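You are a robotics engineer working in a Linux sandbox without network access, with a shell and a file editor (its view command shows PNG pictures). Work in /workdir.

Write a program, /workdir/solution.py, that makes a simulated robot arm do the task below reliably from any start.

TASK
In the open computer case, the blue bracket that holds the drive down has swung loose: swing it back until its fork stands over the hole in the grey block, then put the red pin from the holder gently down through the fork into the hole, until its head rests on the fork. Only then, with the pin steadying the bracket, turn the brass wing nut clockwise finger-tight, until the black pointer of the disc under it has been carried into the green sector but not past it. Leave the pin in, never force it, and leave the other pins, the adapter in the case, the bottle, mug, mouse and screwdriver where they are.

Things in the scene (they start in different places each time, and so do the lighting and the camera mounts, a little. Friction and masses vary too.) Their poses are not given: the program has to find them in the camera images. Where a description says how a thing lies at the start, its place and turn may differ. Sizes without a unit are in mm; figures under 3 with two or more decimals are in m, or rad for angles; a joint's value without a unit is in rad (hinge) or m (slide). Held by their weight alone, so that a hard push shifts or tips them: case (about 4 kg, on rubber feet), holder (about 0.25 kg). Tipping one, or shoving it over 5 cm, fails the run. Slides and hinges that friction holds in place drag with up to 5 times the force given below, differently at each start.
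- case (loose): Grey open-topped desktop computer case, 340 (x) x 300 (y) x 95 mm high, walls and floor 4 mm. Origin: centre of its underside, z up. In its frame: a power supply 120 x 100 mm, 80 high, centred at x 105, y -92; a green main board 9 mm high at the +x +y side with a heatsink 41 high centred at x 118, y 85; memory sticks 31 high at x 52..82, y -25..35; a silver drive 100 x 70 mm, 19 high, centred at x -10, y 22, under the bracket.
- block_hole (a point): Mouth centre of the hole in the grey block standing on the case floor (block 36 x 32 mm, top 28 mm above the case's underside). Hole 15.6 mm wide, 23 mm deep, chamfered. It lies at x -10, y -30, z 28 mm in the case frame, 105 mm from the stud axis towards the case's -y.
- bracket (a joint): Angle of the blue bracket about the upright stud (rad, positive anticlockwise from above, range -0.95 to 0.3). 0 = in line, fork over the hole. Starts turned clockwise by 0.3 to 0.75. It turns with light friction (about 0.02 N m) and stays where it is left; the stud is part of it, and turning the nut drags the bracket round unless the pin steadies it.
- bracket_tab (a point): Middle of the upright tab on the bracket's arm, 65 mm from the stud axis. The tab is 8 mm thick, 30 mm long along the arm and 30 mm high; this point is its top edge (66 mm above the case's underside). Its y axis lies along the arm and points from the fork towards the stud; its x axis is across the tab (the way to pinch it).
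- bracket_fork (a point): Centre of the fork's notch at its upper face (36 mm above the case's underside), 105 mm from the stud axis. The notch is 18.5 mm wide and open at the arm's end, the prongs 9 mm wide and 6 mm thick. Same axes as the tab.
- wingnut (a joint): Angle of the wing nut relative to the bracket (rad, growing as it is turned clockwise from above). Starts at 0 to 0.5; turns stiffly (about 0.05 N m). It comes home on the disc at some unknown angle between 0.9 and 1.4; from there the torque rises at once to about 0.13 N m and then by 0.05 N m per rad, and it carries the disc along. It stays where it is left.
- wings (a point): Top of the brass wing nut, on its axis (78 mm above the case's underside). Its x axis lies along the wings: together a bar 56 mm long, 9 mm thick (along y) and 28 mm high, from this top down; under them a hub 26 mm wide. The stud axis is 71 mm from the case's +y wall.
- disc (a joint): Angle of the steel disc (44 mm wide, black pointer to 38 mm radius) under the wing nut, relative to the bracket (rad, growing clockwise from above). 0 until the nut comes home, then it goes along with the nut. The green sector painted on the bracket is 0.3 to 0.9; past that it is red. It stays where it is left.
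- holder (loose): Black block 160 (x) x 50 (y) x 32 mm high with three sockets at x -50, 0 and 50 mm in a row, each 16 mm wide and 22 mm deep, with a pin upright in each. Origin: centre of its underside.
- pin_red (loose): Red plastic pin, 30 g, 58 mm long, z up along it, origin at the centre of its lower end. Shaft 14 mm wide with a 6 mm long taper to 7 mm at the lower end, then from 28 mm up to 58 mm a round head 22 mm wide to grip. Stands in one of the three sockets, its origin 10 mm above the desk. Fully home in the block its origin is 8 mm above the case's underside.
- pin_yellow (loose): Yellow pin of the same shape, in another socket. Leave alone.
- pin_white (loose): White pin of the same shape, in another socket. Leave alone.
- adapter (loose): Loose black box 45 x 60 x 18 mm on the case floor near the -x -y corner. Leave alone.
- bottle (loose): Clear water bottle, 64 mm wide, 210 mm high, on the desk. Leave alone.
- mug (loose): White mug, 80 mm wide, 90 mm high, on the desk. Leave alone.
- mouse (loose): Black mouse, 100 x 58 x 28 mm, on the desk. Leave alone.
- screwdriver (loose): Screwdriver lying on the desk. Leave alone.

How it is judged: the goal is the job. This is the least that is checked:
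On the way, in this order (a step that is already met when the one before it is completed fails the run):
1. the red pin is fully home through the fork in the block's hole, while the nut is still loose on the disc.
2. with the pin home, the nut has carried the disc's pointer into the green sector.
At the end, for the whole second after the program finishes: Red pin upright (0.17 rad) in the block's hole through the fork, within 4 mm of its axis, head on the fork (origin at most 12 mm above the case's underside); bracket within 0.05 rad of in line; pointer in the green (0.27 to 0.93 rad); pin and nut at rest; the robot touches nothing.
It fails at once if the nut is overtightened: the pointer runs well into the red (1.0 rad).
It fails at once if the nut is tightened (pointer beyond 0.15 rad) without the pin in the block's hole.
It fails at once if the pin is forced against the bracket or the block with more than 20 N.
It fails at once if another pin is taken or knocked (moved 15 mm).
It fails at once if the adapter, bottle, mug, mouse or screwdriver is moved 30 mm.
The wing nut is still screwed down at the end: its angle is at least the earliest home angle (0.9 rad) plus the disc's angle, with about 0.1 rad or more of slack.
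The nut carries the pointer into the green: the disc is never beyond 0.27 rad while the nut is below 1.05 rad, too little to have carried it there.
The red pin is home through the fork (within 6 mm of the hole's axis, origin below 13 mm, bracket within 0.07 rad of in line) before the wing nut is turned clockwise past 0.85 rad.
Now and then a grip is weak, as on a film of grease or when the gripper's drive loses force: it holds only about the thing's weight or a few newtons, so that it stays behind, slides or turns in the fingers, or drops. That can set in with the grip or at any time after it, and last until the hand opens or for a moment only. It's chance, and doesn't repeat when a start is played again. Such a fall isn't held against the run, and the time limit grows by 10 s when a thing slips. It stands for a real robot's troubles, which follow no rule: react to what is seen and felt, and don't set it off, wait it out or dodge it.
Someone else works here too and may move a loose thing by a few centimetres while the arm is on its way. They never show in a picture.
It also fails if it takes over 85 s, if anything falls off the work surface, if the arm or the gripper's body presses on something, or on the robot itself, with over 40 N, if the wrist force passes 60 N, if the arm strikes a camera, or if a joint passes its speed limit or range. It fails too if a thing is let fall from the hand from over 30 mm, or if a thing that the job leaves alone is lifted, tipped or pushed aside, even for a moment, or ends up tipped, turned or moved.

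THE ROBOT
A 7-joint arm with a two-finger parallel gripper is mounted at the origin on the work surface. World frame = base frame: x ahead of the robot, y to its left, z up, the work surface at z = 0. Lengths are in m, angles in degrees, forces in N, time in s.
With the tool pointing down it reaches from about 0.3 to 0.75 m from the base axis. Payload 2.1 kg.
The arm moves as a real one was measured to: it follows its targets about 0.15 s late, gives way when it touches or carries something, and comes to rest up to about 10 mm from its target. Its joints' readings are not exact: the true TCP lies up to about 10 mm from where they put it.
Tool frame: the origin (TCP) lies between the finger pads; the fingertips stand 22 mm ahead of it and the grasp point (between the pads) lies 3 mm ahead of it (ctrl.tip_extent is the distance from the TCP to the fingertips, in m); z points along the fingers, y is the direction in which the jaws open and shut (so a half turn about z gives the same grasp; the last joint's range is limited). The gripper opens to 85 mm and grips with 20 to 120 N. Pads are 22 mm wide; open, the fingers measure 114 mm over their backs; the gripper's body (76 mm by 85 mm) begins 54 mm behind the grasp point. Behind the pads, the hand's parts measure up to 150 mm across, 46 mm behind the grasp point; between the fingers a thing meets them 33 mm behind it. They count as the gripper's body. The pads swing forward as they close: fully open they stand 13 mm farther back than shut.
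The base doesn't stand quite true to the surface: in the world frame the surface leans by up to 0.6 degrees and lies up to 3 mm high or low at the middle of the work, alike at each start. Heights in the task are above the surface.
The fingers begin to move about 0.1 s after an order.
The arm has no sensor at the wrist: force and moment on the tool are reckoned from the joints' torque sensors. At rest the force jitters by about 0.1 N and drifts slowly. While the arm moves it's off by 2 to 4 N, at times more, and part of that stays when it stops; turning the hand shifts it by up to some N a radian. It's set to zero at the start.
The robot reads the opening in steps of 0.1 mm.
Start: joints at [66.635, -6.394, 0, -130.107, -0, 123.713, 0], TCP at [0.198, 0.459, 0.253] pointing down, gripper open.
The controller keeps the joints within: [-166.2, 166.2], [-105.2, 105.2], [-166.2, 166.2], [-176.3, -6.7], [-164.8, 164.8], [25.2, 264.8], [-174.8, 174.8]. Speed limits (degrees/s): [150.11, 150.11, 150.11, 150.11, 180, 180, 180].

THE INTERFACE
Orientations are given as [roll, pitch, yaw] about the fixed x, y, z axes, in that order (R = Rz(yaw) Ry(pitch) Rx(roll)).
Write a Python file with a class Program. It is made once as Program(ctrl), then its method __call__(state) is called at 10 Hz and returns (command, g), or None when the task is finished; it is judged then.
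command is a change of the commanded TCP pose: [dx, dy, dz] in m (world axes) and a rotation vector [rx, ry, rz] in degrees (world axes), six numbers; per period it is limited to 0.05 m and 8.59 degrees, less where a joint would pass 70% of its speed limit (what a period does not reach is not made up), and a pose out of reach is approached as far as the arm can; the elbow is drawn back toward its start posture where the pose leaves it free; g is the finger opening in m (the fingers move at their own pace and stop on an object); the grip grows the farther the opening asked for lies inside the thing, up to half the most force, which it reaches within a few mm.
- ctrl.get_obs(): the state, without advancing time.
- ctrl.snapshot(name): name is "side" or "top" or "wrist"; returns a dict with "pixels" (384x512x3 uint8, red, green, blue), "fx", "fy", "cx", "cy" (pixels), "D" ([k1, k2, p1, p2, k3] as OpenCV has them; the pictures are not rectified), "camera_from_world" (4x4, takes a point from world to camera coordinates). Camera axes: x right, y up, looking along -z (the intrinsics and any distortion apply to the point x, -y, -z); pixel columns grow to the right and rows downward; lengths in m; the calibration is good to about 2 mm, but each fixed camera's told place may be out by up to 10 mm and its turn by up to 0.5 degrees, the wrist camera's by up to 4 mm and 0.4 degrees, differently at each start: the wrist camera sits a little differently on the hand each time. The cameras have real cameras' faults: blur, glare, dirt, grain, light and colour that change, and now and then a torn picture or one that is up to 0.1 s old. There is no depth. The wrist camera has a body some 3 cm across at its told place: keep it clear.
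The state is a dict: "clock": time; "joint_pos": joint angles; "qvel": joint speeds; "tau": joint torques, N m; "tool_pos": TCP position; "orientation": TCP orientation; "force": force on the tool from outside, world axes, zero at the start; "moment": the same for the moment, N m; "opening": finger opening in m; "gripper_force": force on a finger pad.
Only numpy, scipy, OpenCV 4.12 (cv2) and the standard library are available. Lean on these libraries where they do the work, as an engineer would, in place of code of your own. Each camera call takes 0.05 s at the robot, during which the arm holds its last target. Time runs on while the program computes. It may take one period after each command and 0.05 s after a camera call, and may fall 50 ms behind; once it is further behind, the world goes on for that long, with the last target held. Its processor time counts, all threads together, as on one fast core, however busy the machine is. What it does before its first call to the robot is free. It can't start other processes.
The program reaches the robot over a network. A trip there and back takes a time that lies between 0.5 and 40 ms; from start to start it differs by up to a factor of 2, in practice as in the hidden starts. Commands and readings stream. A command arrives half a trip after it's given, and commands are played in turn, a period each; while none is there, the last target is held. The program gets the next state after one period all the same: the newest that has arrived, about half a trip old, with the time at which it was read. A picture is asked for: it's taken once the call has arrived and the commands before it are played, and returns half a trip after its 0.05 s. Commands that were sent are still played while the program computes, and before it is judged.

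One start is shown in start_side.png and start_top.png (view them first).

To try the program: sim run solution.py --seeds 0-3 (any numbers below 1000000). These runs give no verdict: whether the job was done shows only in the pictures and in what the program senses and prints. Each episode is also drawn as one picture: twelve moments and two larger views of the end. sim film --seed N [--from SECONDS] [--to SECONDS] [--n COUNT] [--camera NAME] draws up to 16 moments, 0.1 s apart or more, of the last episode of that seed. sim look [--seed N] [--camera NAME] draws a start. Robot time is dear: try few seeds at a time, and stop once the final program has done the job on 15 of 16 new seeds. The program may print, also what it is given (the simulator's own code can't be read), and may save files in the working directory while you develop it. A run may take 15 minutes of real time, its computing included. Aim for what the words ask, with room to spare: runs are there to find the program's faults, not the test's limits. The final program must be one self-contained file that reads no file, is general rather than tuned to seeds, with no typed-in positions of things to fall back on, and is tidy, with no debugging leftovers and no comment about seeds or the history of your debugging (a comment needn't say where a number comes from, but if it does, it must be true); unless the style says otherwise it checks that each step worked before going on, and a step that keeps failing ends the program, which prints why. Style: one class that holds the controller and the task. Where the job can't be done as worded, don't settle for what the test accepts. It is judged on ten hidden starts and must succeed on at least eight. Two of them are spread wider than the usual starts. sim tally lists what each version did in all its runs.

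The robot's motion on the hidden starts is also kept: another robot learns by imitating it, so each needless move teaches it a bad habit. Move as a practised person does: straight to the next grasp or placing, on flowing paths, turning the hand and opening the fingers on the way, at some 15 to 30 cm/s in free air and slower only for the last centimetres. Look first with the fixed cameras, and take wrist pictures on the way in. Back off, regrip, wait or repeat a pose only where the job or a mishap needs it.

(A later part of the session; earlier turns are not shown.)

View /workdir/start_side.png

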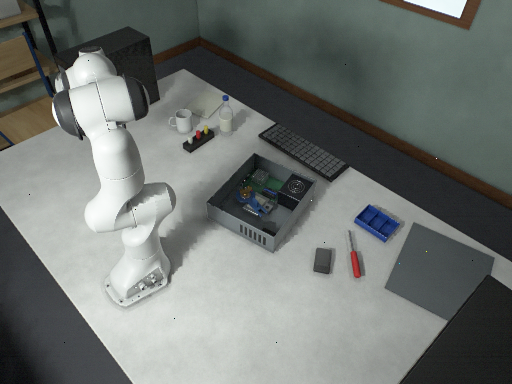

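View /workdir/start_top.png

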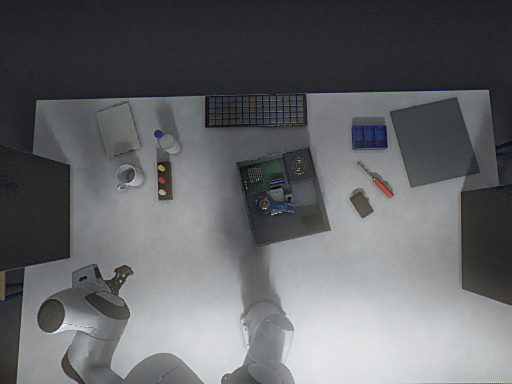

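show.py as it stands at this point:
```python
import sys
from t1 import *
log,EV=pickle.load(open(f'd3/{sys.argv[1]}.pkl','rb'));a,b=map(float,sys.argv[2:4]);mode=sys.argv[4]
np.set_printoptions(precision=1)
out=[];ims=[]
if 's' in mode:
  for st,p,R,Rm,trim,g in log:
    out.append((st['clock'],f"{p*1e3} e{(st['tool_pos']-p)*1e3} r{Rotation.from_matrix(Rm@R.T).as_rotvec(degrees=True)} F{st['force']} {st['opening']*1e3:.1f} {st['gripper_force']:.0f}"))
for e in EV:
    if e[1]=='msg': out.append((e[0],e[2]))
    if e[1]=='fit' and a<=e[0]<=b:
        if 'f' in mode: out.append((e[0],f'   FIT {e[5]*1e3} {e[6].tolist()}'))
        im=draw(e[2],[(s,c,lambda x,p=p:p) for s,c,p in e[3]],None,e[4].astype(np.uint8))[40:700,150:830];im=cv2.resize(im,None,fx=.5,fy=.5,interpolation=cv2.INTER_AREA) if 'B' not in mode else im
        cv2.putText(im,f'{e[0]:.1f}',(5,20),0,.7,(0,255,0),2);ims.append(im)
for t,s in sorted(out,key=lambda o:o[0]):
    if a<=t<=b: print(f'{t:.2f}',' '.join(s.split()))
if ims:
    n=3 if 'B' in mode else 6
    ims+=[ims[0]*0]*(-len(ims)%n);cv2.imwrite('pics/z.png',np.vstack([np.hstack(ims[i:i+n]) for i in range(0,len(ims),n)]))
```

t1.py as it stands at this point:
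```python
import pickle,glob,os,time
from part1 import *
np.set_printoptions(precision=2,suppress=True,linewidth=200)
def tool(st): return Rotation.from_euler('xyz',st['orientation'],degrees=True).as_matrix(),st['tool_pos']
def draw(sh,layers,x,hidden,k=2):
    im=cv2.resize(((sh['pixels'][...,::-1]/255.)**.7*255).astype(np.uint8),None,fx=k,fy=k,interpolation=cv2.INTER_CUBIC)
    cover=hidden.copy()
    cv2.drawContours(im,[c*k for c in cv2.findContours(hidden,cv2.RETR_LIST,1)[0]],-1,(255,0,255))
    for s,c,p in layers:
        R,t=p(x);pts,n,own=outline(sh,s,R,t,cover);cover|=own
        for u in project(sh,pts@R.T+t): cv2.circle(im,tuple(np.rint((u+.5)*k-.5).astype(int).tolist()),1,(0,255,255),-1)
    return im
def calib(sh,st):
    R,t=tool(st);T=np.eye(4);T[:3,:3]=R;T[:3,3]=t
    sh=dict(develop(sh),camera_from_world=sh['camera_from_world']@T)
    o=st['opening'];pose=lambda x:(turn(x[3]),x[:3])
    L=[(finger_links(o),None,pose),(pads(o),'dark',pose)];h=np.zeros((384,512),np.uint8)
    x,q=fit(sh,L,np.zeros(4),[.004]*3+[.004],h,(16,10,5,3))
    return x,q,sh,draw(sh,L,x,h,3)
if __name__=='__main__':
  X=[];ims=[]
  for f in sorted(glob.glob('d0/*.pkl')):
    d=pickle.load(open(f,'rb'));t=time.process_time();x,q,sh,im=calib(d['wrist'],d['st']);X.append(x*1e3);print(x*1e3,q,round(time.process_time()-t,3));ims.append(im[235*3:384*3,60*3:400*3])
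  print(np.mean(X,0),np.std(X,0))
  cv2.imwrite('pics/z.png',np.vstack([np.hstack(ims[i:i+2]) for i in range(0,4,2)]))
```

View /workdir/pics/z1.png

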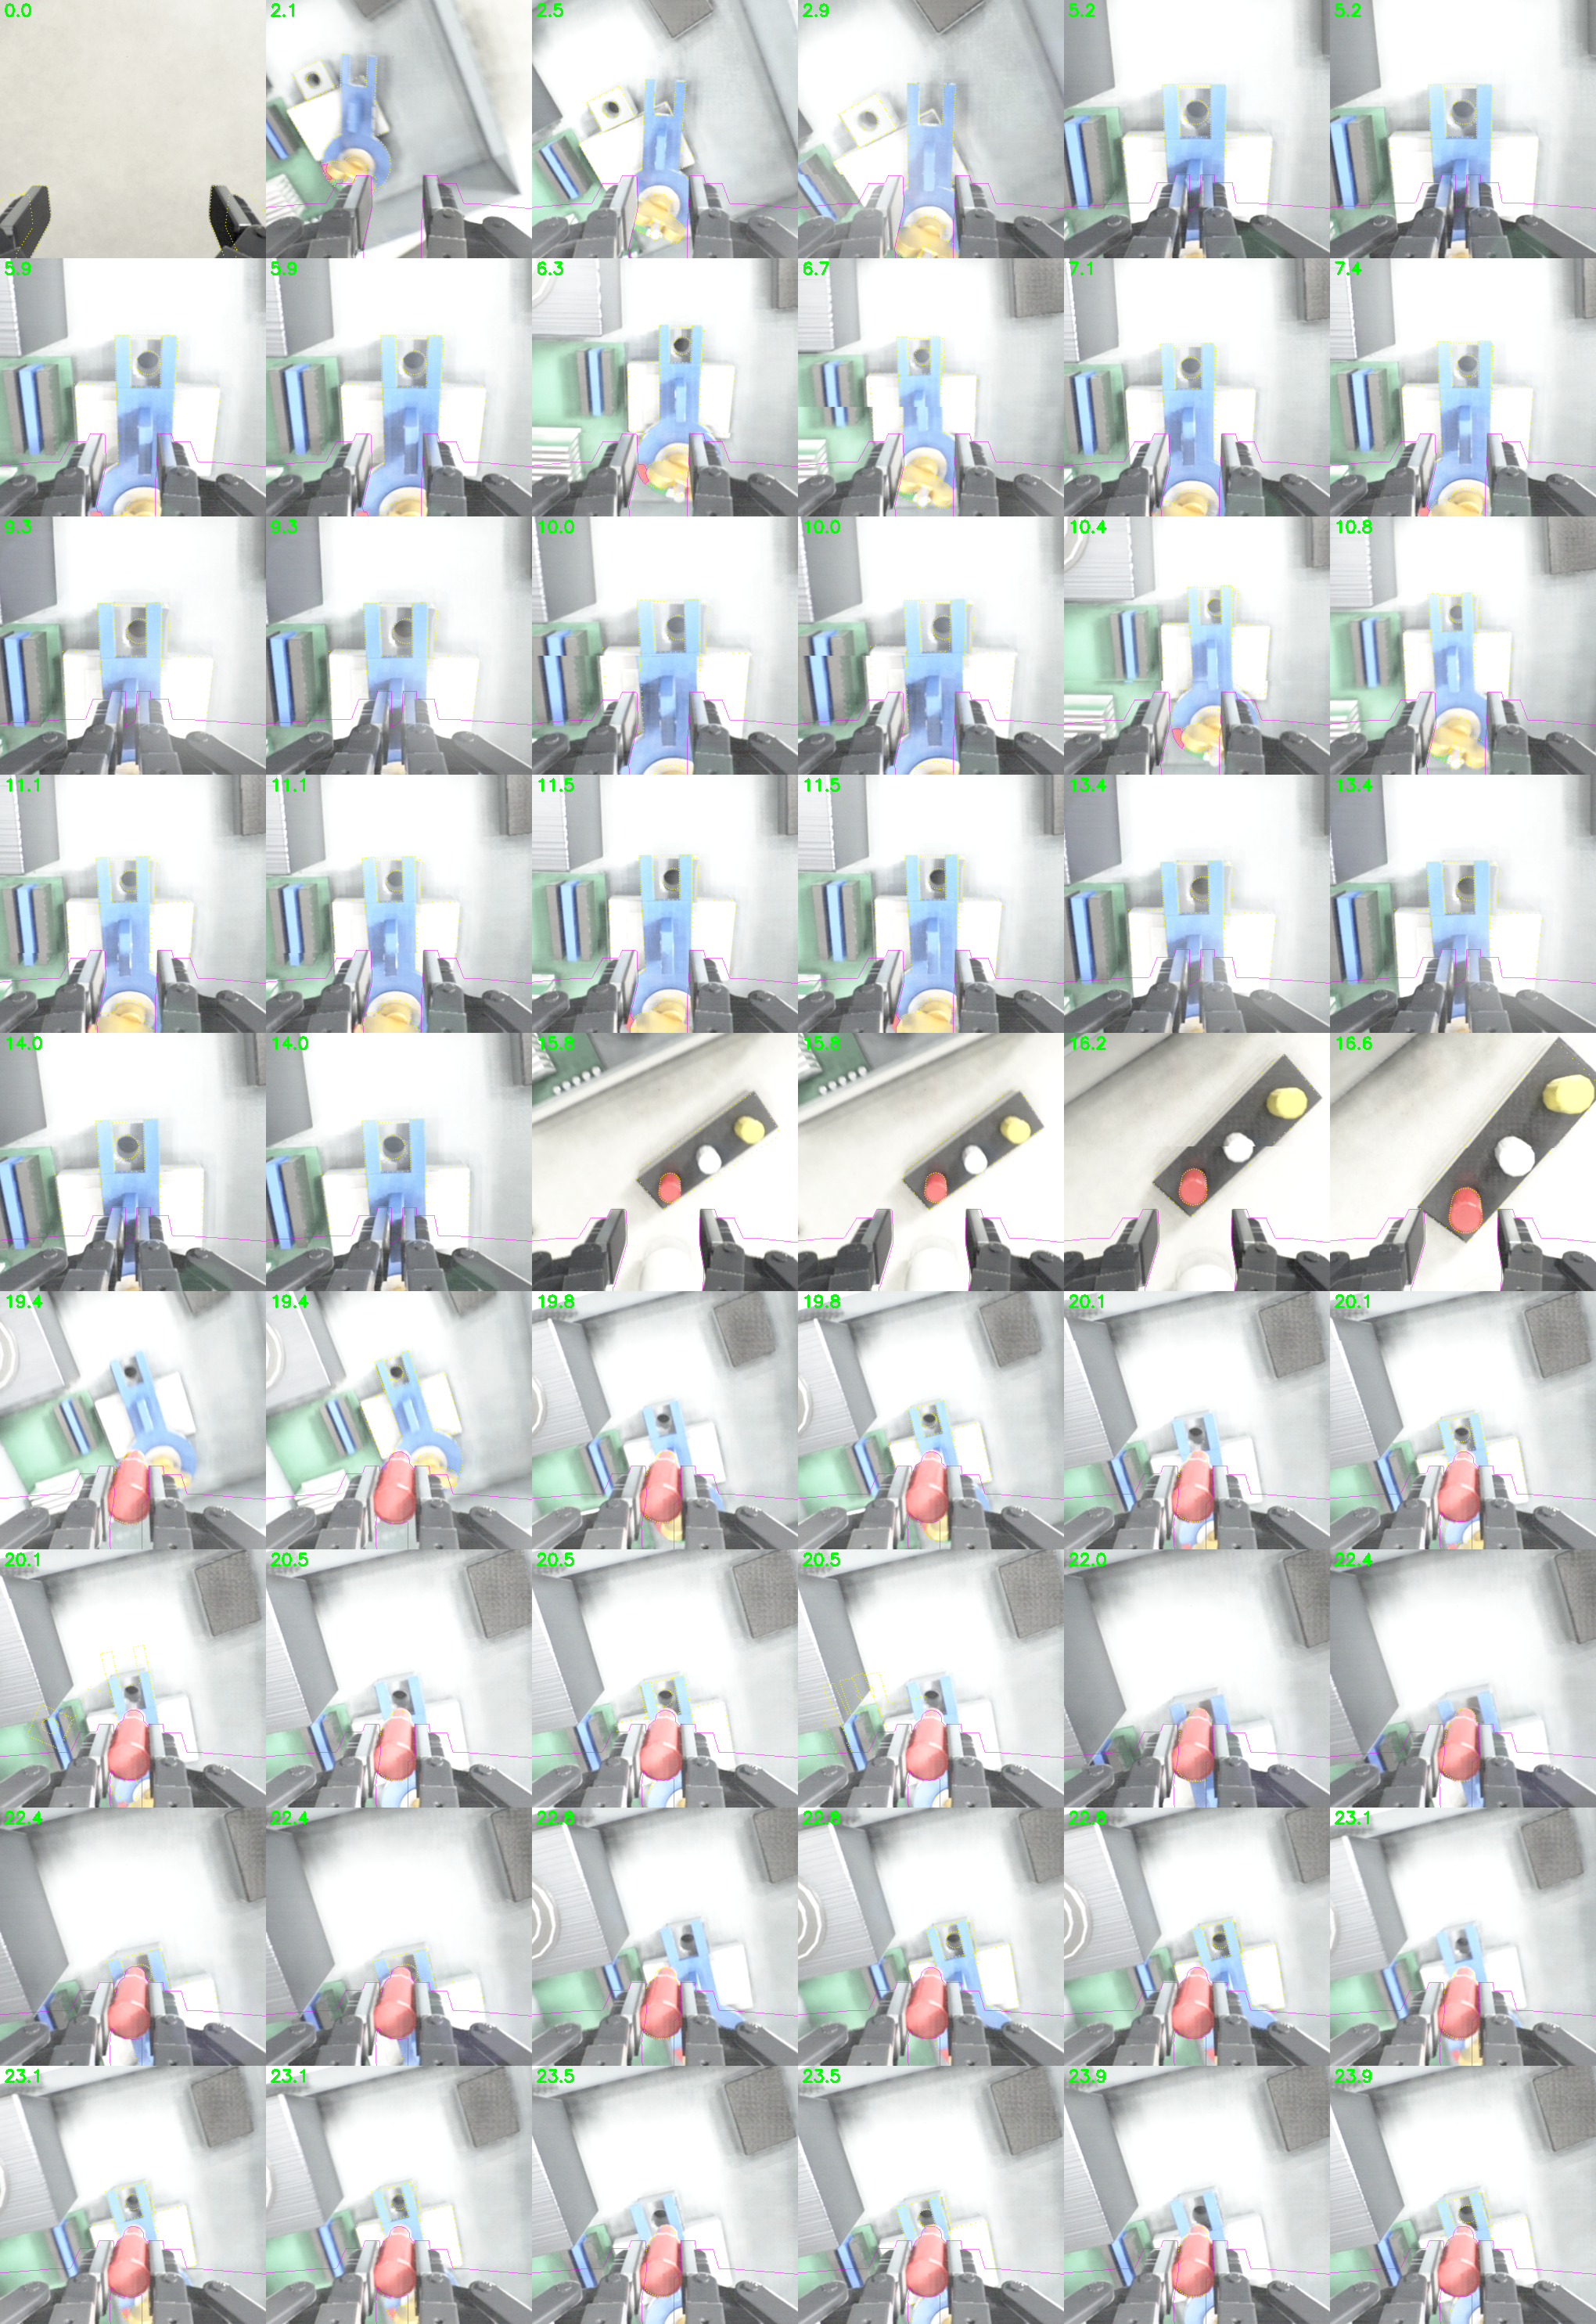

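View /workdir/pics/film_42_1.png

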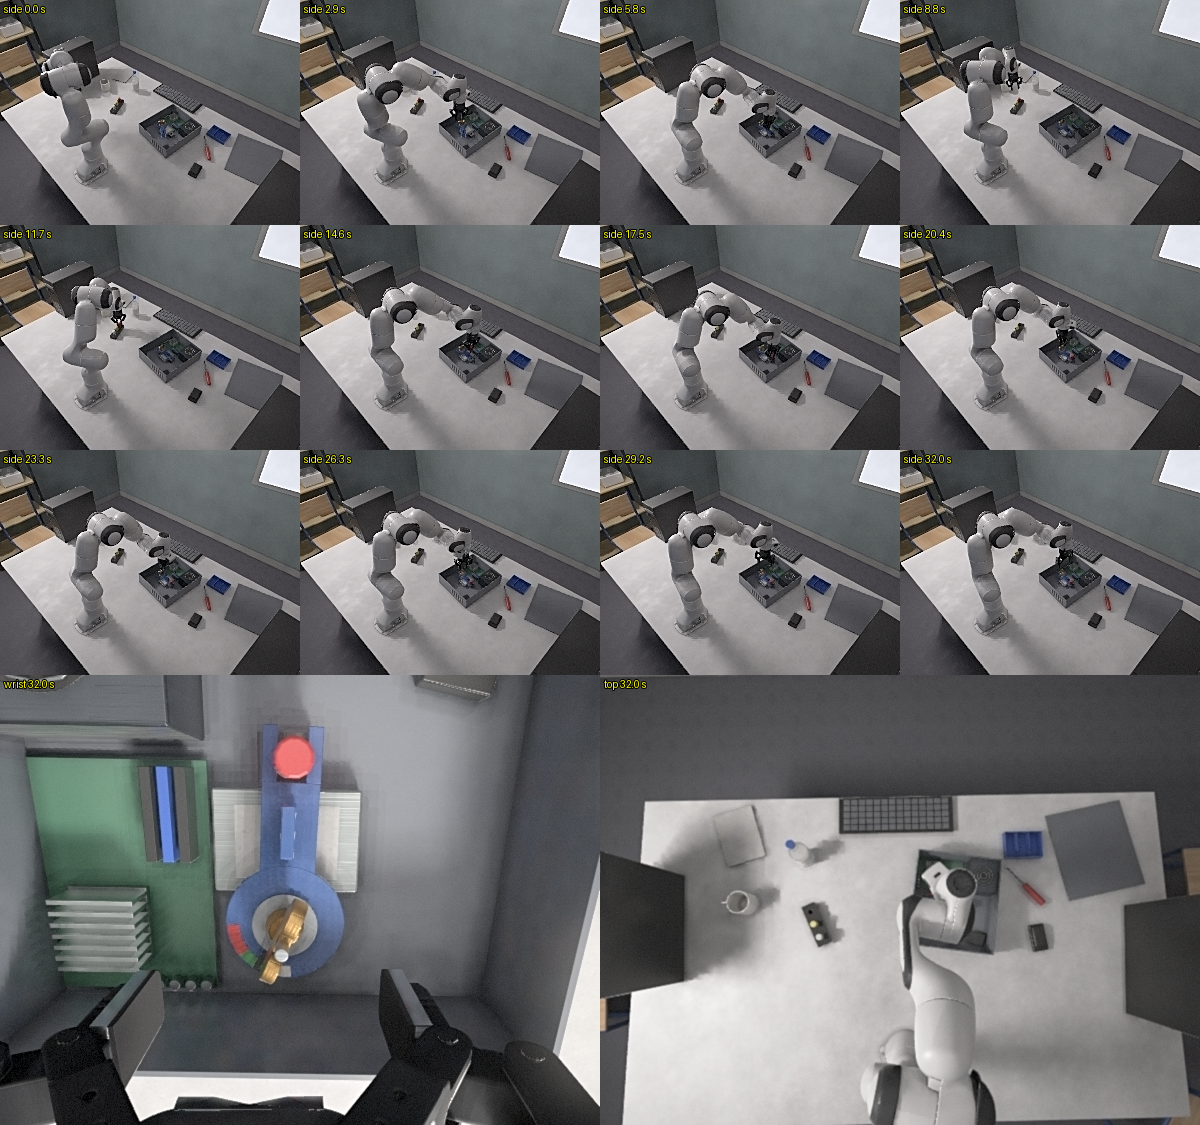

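```bash
cd /workdir; python3 show.py 94512 15 27 sf | cut -c1-150 | awk 'NR%2==0 || /FIT|pointer/'; cat > t5.py <<'E'
from t1 import *
np.set_printoptions(precision=1)
LAG=np.array([.2,.4,.3,.1])
for f in sorted(glob.glob('d3/*.pkl'))[1:]:
    log,_=pickle.load(open(f,'rb'));c=np.array([l[1]+l[4][:3] for l in log]);y=np.array([l[0]['tool_pos'] for l in log]);a=np.array([l[1] for l in log])
    o=[]
    for i in range(20,min(len(log),215)):
        v=(a[i-1]-a[i-4])/.3
        if np.linalg.norm(v[:2])>.03:
            if o and o[-1]!='\n':o.append('\n')
            continue
        e=(y[i]-LAG@c[i-4:i])@turn(np.arctan2(y[i,1],y[i,0]))*1e3
        o.append(f'{v[2]*1e2:.0f}:({e[0]:.1f},{e[1]:.0f},{e[2]:.0f})')
    print(f,*o)
E
python3 t5.py
```

```text
15.18 [ 511.6 -213.7 117.9] e[-1.8 3. 3. ] r[-0.4 0.7 0.1] F[ 0.6 -0. 0.3] 20.4 59
15.28 FIT [ -2. 0.6 12.9 -23.2] [[28, 33]]
15.28 FIT [ 528. -111.1 4.2 -152.5 -147.2 -68. ] [[0, 2], [79, 93], [11, 17], [7, 8], [26, 27]]
15.46 [ 511.7 -213.1 108.7] e[ 0.3 -0.1 13. ] r[-0.5 0.1 -0.5] F[ 1. 0.5 -0.6] 20.4 59
15.66 [ 511.7 -213. 101.8] e[-0.4 0.7 15.8] r[-0.1 -0.1 -0.4] F[-0. 0.5 -0.5] 20.4 59
15.86 [ 511.7 -213. 100.8] e[-1.2 0.8 6.2] r[ 0.1 -0.1 -0.2] F[-1.5 1. -0.1] 20.4 59
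16.06 [ 511.7 -213. 94.8] e[-0.7 0.7 5.2] r[ 0.1 -0.1 -0.1] F[-1.1 -0.2 1.1] 20.4 59
16.26 [ 511.7 -213. 88.8] e[-0.1 0.9 9. ] r[ 0.2 -0.2 -0.1] F[-1. 0.7 1.3] 20.4 59
16.46 [ 511.7 -213. 82.8] e[-0.1 1. 8.9] r[ 0.3 -0.2 -0.1] F[0.6 0.8 0.8] 20.4 59
16.66 [ 511.7 -213. 76.8] e[-0.1 1.1 8. ] r[ 0.3 -0.2 -0.1] F[-0.3 1.8 1.5] 20.4 59
16.86 [ 511.7 -213. 70.8] e[0.1 1.2 8.3] r[ 0.4 -0.2 -0.1] F[0.4 2.1 0.6] 20.4 59
17.06 [ 511.7 -213. 64.8] e[0.8 1.7 9. ] r[ 0.4 -0.3 -0.1] F[0.8 0.8 1.1] 20.4 59
17.26 [ 511.7 -213. 58.8] e[1. 1.8 8.7] r[ 0.4 -0.4 -0.1] F[0.7 1.8 1.1] 20.4 59
17.46 [ 511.7 -213. 58.8] e[2. 1.7 4.8] r[ 0.4 -0.6 -0.1] F[1.1 1. 4.4] 20.4 61
17.46 FIT [-1.6 1.1 13. 49.5] [[22, 30]]
17.64 [ 511.7 -213. 58.8] e[1.9 1.6 4.7] r[ 0.5 -0.6 -0.2] F[0.1 2.1 6.4] 20.4 62
17.84 [ 511.7 -213. 79.8] e[ 2.3 1. -17.7] r[ 0.5 -0.8 -0.2] F[1.3 2.6 6.8] 38.0 3
18.04 [ 511.7 -212.8 109.7] e[ 4.5 -0.2 -45.7] r[ 0.4 -1.1 7.6] F[-0.3 2.2 -1.2] 38.0 0
18.24 [ 512.9 -205.3 137.8] e[ 10.8 -10.1 -51.7] r[-0.2 -2.2 19.9] F[ 1.9 0.7 -1.7] 34.0 0
18.44 [ 517.5 -176.9 143.8] e[ 6.9 -36.3 -20.4] r[-0.3 -2.3 23.7] F[-2.4 -1.2 -0.2] 34.0 0
18.64 [ 522.4 -146.4 143.8] e[ 3.7 -42.2 -0.1] r[-0.1 -1.8 24.5] F[ 0.2 -1.2 2.3] 34.0 0
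18.74 FIT [ 528.3 -111.5 4.4 -160. -160.6 -165.8] [[32, 39], [122, 131], [0, 0], [0, 5], [38, 46]]
19.02 [ 528. -113.4 128.1] e[ 0.7 -23.9 9.8] r[-0.2 -0.4 22.2] F[-3.1 -1.4 -1.4] 34.0 0
19.12 FIT [ 528.4 -110.4 3.6 -156.3 -158.9 -137. ] [[46, 73], [114, 135], [0, 0], [0, 0], [39, 40]]
19.41 [ 528.3 -111.5 122.5] e[-5.3 2.4 5.6] r[-0.2 1. 4.9] F[-2.2 -0.5 -0.3] 34.0 0
19.51 FIT [ 528.5 -111. 3. -149.1 -155.6 -155. ] [[51, 60], [131, 147], [2, 2], [0, 0], [31, 33]]
19.79 [ 528.3 -112. 122.5] e[-7.1 0. 3.1] r[-0.3 1.2 2. ] F[-4. 0.1 0.3] 34.0 0
19.89 FIT [ 528.5 -111. 2.7 -147.7 -155.1 -155.7] [[53, 61], [131, 148], [3, 3], [0, 0], [32, 33]]
20.18 [ 528.4 -111.4 114.9] e[-2.8 -1.6 8.4] r[-0.5 0.6 0.5] F[-4.3 1. 0.2] 34.0 0
20.27 FIT [ 528.4 -111. 2.8 -147.5 -155.1 -153.5] [[59, 68], [137, 154], [2, 2], [0, 0], [33, 35]]
20.56 [ 528.5 -111. 94.8] e[ 0.1 -3. 17.4] r[-0.7 0.3 0.1] F[-2.4 0.2 2. ] 34.0 0
20.76 [ 528.5 -111. 85.8] e[ 0.9 -3.1 12.6] r[-0.8 0.4 0.2] F[-4.6 -0.6 1.4] 34.0 0
20.96 [ 528.5 -111. 81.8] e[ 1.6 -3.2 5.8] r[-0.7 0.3 0.1] F[-3. 1.5 0.7] 34.0 0
21.16 [ 528.5 -111. 81.8] e[ 2.1 -2.2 0.3] r[-0.4 0.1 -0.2] F[-2.3 -0.1 -0.2] 34.0 0
21.36 [ 528.5 -111. 81.8] e[ 2.3 -0.9 -0.5] r[-0.1 -0. -0.4] F[-3.1 0.3 0.3] 34.0 0
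21.56 [ 528.5 -111. 81.8] e[ 1.9 -0.1 -1. ] r[ 0.1 -0. -0.5] F[-2.4 0.8 1.3] 34.0 0
21.76 [ 528.5 -111. 81.8] e[ 1.3 0.3 -1.7] r[ 0.1 -0. -0.5] F[-2.8 0.6 1.1] 34.0 0
21.96 [ 528.5 -111. 81.8] e[ 1.1 0.5 -1.9] r[ 0.2 -0. -0.5] F[-3.2 0.7 1. ] 34.0 0
22.16 [ 528.5 -111. 81.8] e[ 1.2 0.6 -1.9] r[ 0.2 -0. -0.5] F[-3. 0.7 0.9] 9.5 0
22.36 [ 528.5 -111. 81.8] e[ 1.1 0.4 -1.7] r[ 0.3 -0.1 1.2] F[-3.4 0.5 1.8] 7.8 61
22.56 [ 528.5 -111. 81.8] e[ 1.1 0.4 -1.8] r[ 0.3 -0.1 9.8] F[-3.3 0.9 2.3] 7.8 62
22.76 [ 528.5 -111. 81.8] e[ 1.1 0.3 -1.8] r[ 0.3 -0.1 17.6] F[-2.2 -0.3 1.5] 7.8 62
22.96 [ 528.5 -111. 81.8] e[ 1. -0. -1.7] r[ 0.3 -0.1 19.8] F[-4. 2.9 2.2] 7.8 62
23.16 [ 528.5 -111. 81.8] e[ 0.9 -0.3 -1.7] r[ 0.4 -0.2 20.1] F[-4.7 1.8 -1. ] 7.8 61
23.36 [ 528.5 -111. 81.8] e[ 0.7 -0.5 -1.6] r[ 0.4 -0.2 20.1] F[-4.1 1.9 -2.9] 7.8 61
23.56 [ 528.5 -111. 81.8] e[ 0.5 -0.7 -1.5] r[ 0.4 -0.2 20. ] F[-3.1 3.7 -5.6] 7.8 61
23.76 [ 528.5 -111. 81.8] e[ 0.2 -0.9 -1.5] r[ 0.5 -0.2 19.3] F[-3.1 3. -4.6] 7.8 61
23.86 FIT [ 528. -109.5 6.1 -147.7 -155.1 -1243.9] [[6, 37], [40, 47]]
23.86 pointer 0.010000000000000148
24.04 [ 528.5 -111. 81.8] e[-0.2 -1.1 -1.5] r[ 0.6 -0.2 16.3] F[-4.4 4.1 -4.6] 7.8 61
24.24 [ 528.5 -111. 81.8] e[-0.4 -1.2 -1.5] r[ 0.8 -0.3 16.6] F[-4.4 5.2 -2. ] 7.8 61
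24.24 FIT [ 528. -109.5 5.5 -147.7 -155.1 -1691.8] [[10, 36], [40, 47]]
24.24 pointer 0.030000000000000165
24.52 [ 528.5 -111. 81.8] e[-0.7 -1.2 -1.5] r[ 0.9 -0.3 16.3] F[-3.5 5.9 -3.9] 7.8 61
24.62 FIT [ 528. -109.7 5.4 -147.7 -155. -1818. ] [[33, 36], [39, 46]]
24.62 pointer 0.28000000000000036
24.81 [ 528.5 -111. 81.8] e[-1. -1.2 -1.5] r[ 1.1 -0.2 8.6] F[-4.3 5.9 -2.8] 7.8 61
25.01 [ 528.5 -111. 81.8] e[-1.1 -1.2 -1.6] r[ 1.1 -0.2 6.3] F[-3.1 6.5 -2.7] 7.8 61
25.01 FIT [ 528. -109.8 5.3 -147.7 -155.1 -2008.7] [[32, 36], [40, 47]]
25.01 pointer 0.4600000000000005
25.29 [ 528.5 -111. 81.8] e[-1.2 -1.2 -1.6] r[ 1.1 -0.2 4. ] F[-3.4 7.7 -0.2] 7.8 61
25.39 FIT [ 528. -109.7 5.2 -147.7 -155.1 -2084.3] [[29, 35], [40, 47]]
25.39 pointer 0.5400000000000006
25.57 [ 528.5 -111. 81.8] e[-1.2 -1.2 -1.6] r[ 1.2 -0.1 1.6] F[-4.1 7.6 -0.8] 7.8 61
25.77 [ 528.5 -111. 87. ] e[-0.1 -0.9 -6.1] r[ 1.2 -0.2 0.6] F[-1.3 7.3 0.5] 32.3 0
25.98 [ 528.5 -111. 114.2] e[ 1.1 0. -32.8] r[ 1.2 -0.3 0.2] F[-1.5 6.3 -0.6] 34.0 0
26.18 [ 528.5 -111. 131.8] e[ 7.1 1.8 -35.9] r[ 1.3 -0.7 -0.4] F[-2. 8.1 -2.8] 34.0 0
26.38 [ 528.5 -111. 131.8] e[ 7.7 2.7 -3.8] r[ 1. -0.7 -0.5] F[-3.5 6. -0.6] 34.0 0
26.48 FIT [ 527.4 -110.1 2.8 -147.7 -183.4 -2121.1] [[43, 75], [54, 65]]
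26.48 pointer 0.5400000000000006
26.66 [ 528.5 -111. 156.5] e[ 1.2 2.5 -21.3] r[ 0.4 0.3 -0.3] F[-1.9 5.7 1. ] 34.0 0
26.86 [ 528.5 -111. 194.5] e[ 0.8 1.1 -55.9] r[-0. 0.4 -0.1] F[-2.7 6.2 -1.6] 58.3 0
d3/76989.pkl -16:(-6.0,-2,-8) -13:(-5.4,-1,-2) -10:(-5.0,-0,1) -7:(-4.7,-1,-3) -6:(-4.3,-1,1) -7:(-4.3,-1,4) -6:(-4.8,-1,4) -5:(-5.1,-1,3) -4:(-5.1,-1,2) -3:(-5.2,-1,1) -2:(-5.3,-1,1) -1:(-5.3,-0,1) -0:(-5.2,-0,1) 0:(-5.2,0,1) 0:(-5.3,-0,1) 0:(-5.4,0,1) 0:(-5.8,0,1) 
 -0:(-7.6,1,1) 0:(-7.2,0,1) 0:(-6.9,0,1) 0:(-6.5,0,1) 0:(-5.8,1,1) 0:(-3.6,2,2) 2:(-2.6,2,2) 7:(-1.3,2,-1) 14:(2.3,2,-7) 21:(8.7,3,1) 25:(8.8,4,-5) 16:(9.6,4,-5) -0:(5.9,3,10) -14:(0.7,3,8) -15:(-5.8,3,6) -14:(-7.2,2,-10) -9:(-5.0,2,-5) -5:(-3.7,2,-2) 0:(-1.8,2,-2) -1:(-1.2,2,-2) -3:(-0.7,2,-1) -6:(-3.0,1,-1) -6:(-4.0,1,2) -5:(-4.5,1,3) -4:(-4.9,1,3) -3:(-5.3,1,2) -2:(-5.9,1,1) -1:(-6.6,1,1) 0:(-6.6,0,1) 0:(-5.9,0,2) 0:(-5.3,0,3) 0:(-5.0,0,3) 0:(-5.0,-0,3) 0:(-5.0,-0,3) 0:(-4.9,-0,3) 0:(-4.7,-0,3) 0:(-4.2,-0,3) 0:(-3.7,-1,3) 0:(-3.4,-1,3) 0:(-3.2,-1,3) 0:(-3.2,-1,2) 0:(-3.4,-1,2) 2:(-3.4,-1,1) 7:(-2.6,-1,-2) 14:(1.6,-1,-8) 21:(8.8,-0,-0) 25:(9.1,-0,-5) 18:(9.7,-0,-5) 3:(6.2,0,12) -12:(2.0,0,10) -15:(-5.2,0,7) -12:(-7.5,0,-10) -8:(-6.0,0,-7) -3:(-4.1,1,-3) -1:(-0.5,1,-0) -2:(-0.3,1,-1) -5:(-0.3,1,0) -7:(-4.0,1,-2) -6:(-4.5,1,1) -5:(-4.6,1,3) -4:(-4.9,1,3) -3:(-5.4,1,2) -2:(-6.1,1,1) -1:(-6.7,1,1) 0:(-6.6,1,1) 0:(-5.8,2,2) 0:(-5.3,2,3) 0:(-5.0,2,3) 0:(-5.1,2,2) 0:(-5.9,2,3) 0:(-5.6,2,3) 0:(-4.9,2,3) 0:(-3.8,1,3) 0:(-3.3,1,3) 0:(-3.2,1,3) -0:(-3.5,1,3) 0:(-3.4,1,3) 0:(-3.6,1,3) 0:(-3.9,1,3) 0:(-4.1,2,3) 0:(-4.4,2,3) 0:(-4.5,2,2) 0:(-4.6,2,2) 2:(-4.6,2,1) 7:(-4.0,2,-2) 14:(0.1,2,-7) 21:(6.3,2,-13) 26:(10.5,2,-14) 
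 -19:(-7.0,3,-3) -16:(-7.3,-1,-13) -13:(-6.0,1,-4) -11:(-5.2,2,1) -9:(-5.5,1,-5) -7:(-5.0,1,-2) -6:(-4.5,1,1) -5:(-4.2,2,2) -4:(-4.3,2,1) -3:(-4.4,2,1) -1:(-4.2,1,0) -0:(-3.9,1,0) -0:(-3.4,1,1) 0:(-3.1,1,1) 0:(-2.9,1,1) 2:(-2.8,1,1) 7:(-2.5,1,-3) 14:(-0.5,1,-9) 21:(4.8,1,-12) 26:(9.7,1,-11) 
 -13:(-7.2,-2,-8) -11:(-5.8,-1,-3) -8:(-4.9,-1,1) -4:(-4.5,-1,-3) -4:(-4.7,-1,-2) -3:(-4.9,-1,1) -5:(-5.1,-1,0) -5:(-5.7,-1,2) -4:(-6.0,-1,2) -3:(-6.3,-1,1) -1:(-6.5,-1,1) -1:(-6.6,-1,0) -2:(-6.6,-1,2) -3:(-6.7,-1,3) -3:(-6.9,-1,3) -3:(-7.1,-1,2) -3:(-7.2,-1,2) -3:(-7.1,-1,2) -3:(-7.0,-1,2) -3:(-6.8,-1,2) 0:(-6.1,-1,4) 6:(-5.6,-1,3) 14:(-3.3,-1,-4) 20:(7.2,-1,0) 23:(8.3,-1,-6) 19:(9.4,-1,-7) 6:(7.2,-2,12) -6:(4.4,-2,10) -12:(-2.3,-1,6) -10:(-7.9,-1,-8) -7:(-5.8,-1,-5) -4:(-4.0,-1,-2) -1:(-1.5,-1,-1) -0:(-0.8,-1,-1) -0:(-0.0,-1,-3)
d3/94512.pkl -14:(-7.2,-1,-4) -11:(-7.2,1,0) -6:(-6.1,-0,-5) -4:(-5.9,-1,-2) -4:(-5.2,-1,1) -7:(-4.6,0,1) -6:(-4.9,-0,3) -5:(-5.0,0,3) -4:(-5.2,0,3) -3:(-5.0,0,2) -2:(-4.9,0,1) -1:(-4.6,0,1) -0:(-4.3,1,1) 0:(-4.0,1,0) 0:(-3.9,1,0) 0:(-4.0,1,0) -0:(-4.7,1,0) 
 0:(-6.6,1,1) 0:(-6.1,1,1) 0:(-5.7,1,1) 0:(-5.3,1,1) 0:(-4.9,1,1) 0:(-3.5,2,1) 2:(-2.8,3,1) 7:(-1.4,3,-2) 14:(2.1,3,-7) 21:(6.4,3,-12) 26:(10.5,4,-13) 
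 -17:(-8.2,-5,-15) -14:(-7.2,-1,-8) -9:(-6.7,2,-1) -5:(-5.2,3,-3) -1:(-5.0,2,-1) -0:(-4.5,1,-0) -2:(-4.0,1,1) -2:(-5.2,0,2) -3:(-6.5,0,3) -1:(-7.0,0,0) -3:(-7.0,-1,2) -5:(-7.2,-2,4) -7:(-7.9,-2,-2) -6:(-7.7,-2,-0) -5:(-7.4,-2,1) -4:(-7.3,-2,2) -3:(-7.3,-2,2) -2:(-7.3,-2,2) -1:(-7.0,-2,1) 0:(-6.6,-2,1) 0:(-6.0,-2,2) 0:(-5.7,-2,2) 2:(-5.6,-2,1) 7:(-4.9,-2,-2) 14:(-1.4,-1,-8) 21:(4.9,-1,-13) 26:(10.1,-2,-13) 28:(12.8,-2,-8) 
 -14:(-8.5,-1,-10) -12:(-7.3,-1,-4) -8:(-6.0,-1,0) -3:(-4.6,-1,-3) 1:(-4.2,-1,-2) -1:(-3.5,-1,-2) -3:(-3.1,-2,-2) -5:(-3.9,-1,1) -4:(-4.8,-1,3) -4:(-5.5,-1,3) -3:(-5.6,-1,2) -1:(-5.6,-1,0) -1:(-5.6,-0,0) -2:(-5.7,-0,1) -3:(-5.8,0,3) -3:(-6.0,0,3) -3:(-6.2,1,2) -3:(-6.3,1,2) -3:(-6.3,1,2) -3:(-6.2,1,2) -3:(-6.1,1,2) -3:(-5.6,1,2) -3:(-5.7,2,3) -3:(-5.6,2,3) -3:(-5.6,2,2) -3:(-5.6,2,2) -2:(-4.6,2,4) -1:(-4.6,2,6) 0:(-4.6,2,6) 2:(-4.1,2,4) 7:(-3.4,2,2) 12:(-1.1,2,-5) 15:(4.1,3,-10) 15:(7.6,3,-10) 14:(9.3,3,-7) 
 -5:(-2.8,7,-1) -2:(-3.8,4,1) -0:(-4.7,3,1) -0:(-5.8,3,2) -0:(-6.7,4,2) -0:(-6.0,3,2) -0:(-6.7,3,2) -3:(-6.9,2,3) -5:(-6.5,1,1) -7:(-6.5,0,2) -7:(-6.3,-0,3) -6:(-5.9,-1,2) -5:(-5.4,-1,1) -4:(-4.8,-2,1) -3:(-4.2,-2,1) -1:(-3.7,-2,1) -0:(-3.3,-2,1) -0:(-2.6,-2,1) -0:(-2.1,-1,0) -0:(-1.8,-1,-0) -0:(-1.5,-1,-1) -0:(-1.2,-1,-1) -0:(-0.9,-1,-2) -0:(-0.5,-1,-2) -0:(-0.2,-1,-3) 0:(0.1,-0,-3) 0:(0.3,-0,-3) 0:(0.3,-0,-3) 0:(0.3,-0,-3) 0:(0.3,-0,-3) 0:(0.3,-1,-3) 0:(0.3,-1,-3) 0:(0.3,-1,-3) 0:(0.3,-1,-3) 0:(0.3,-1,-3) 0:(0.3,-1,-3) 0:(0.2,-1,-3) 0:(0.1,-1,-3)
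```

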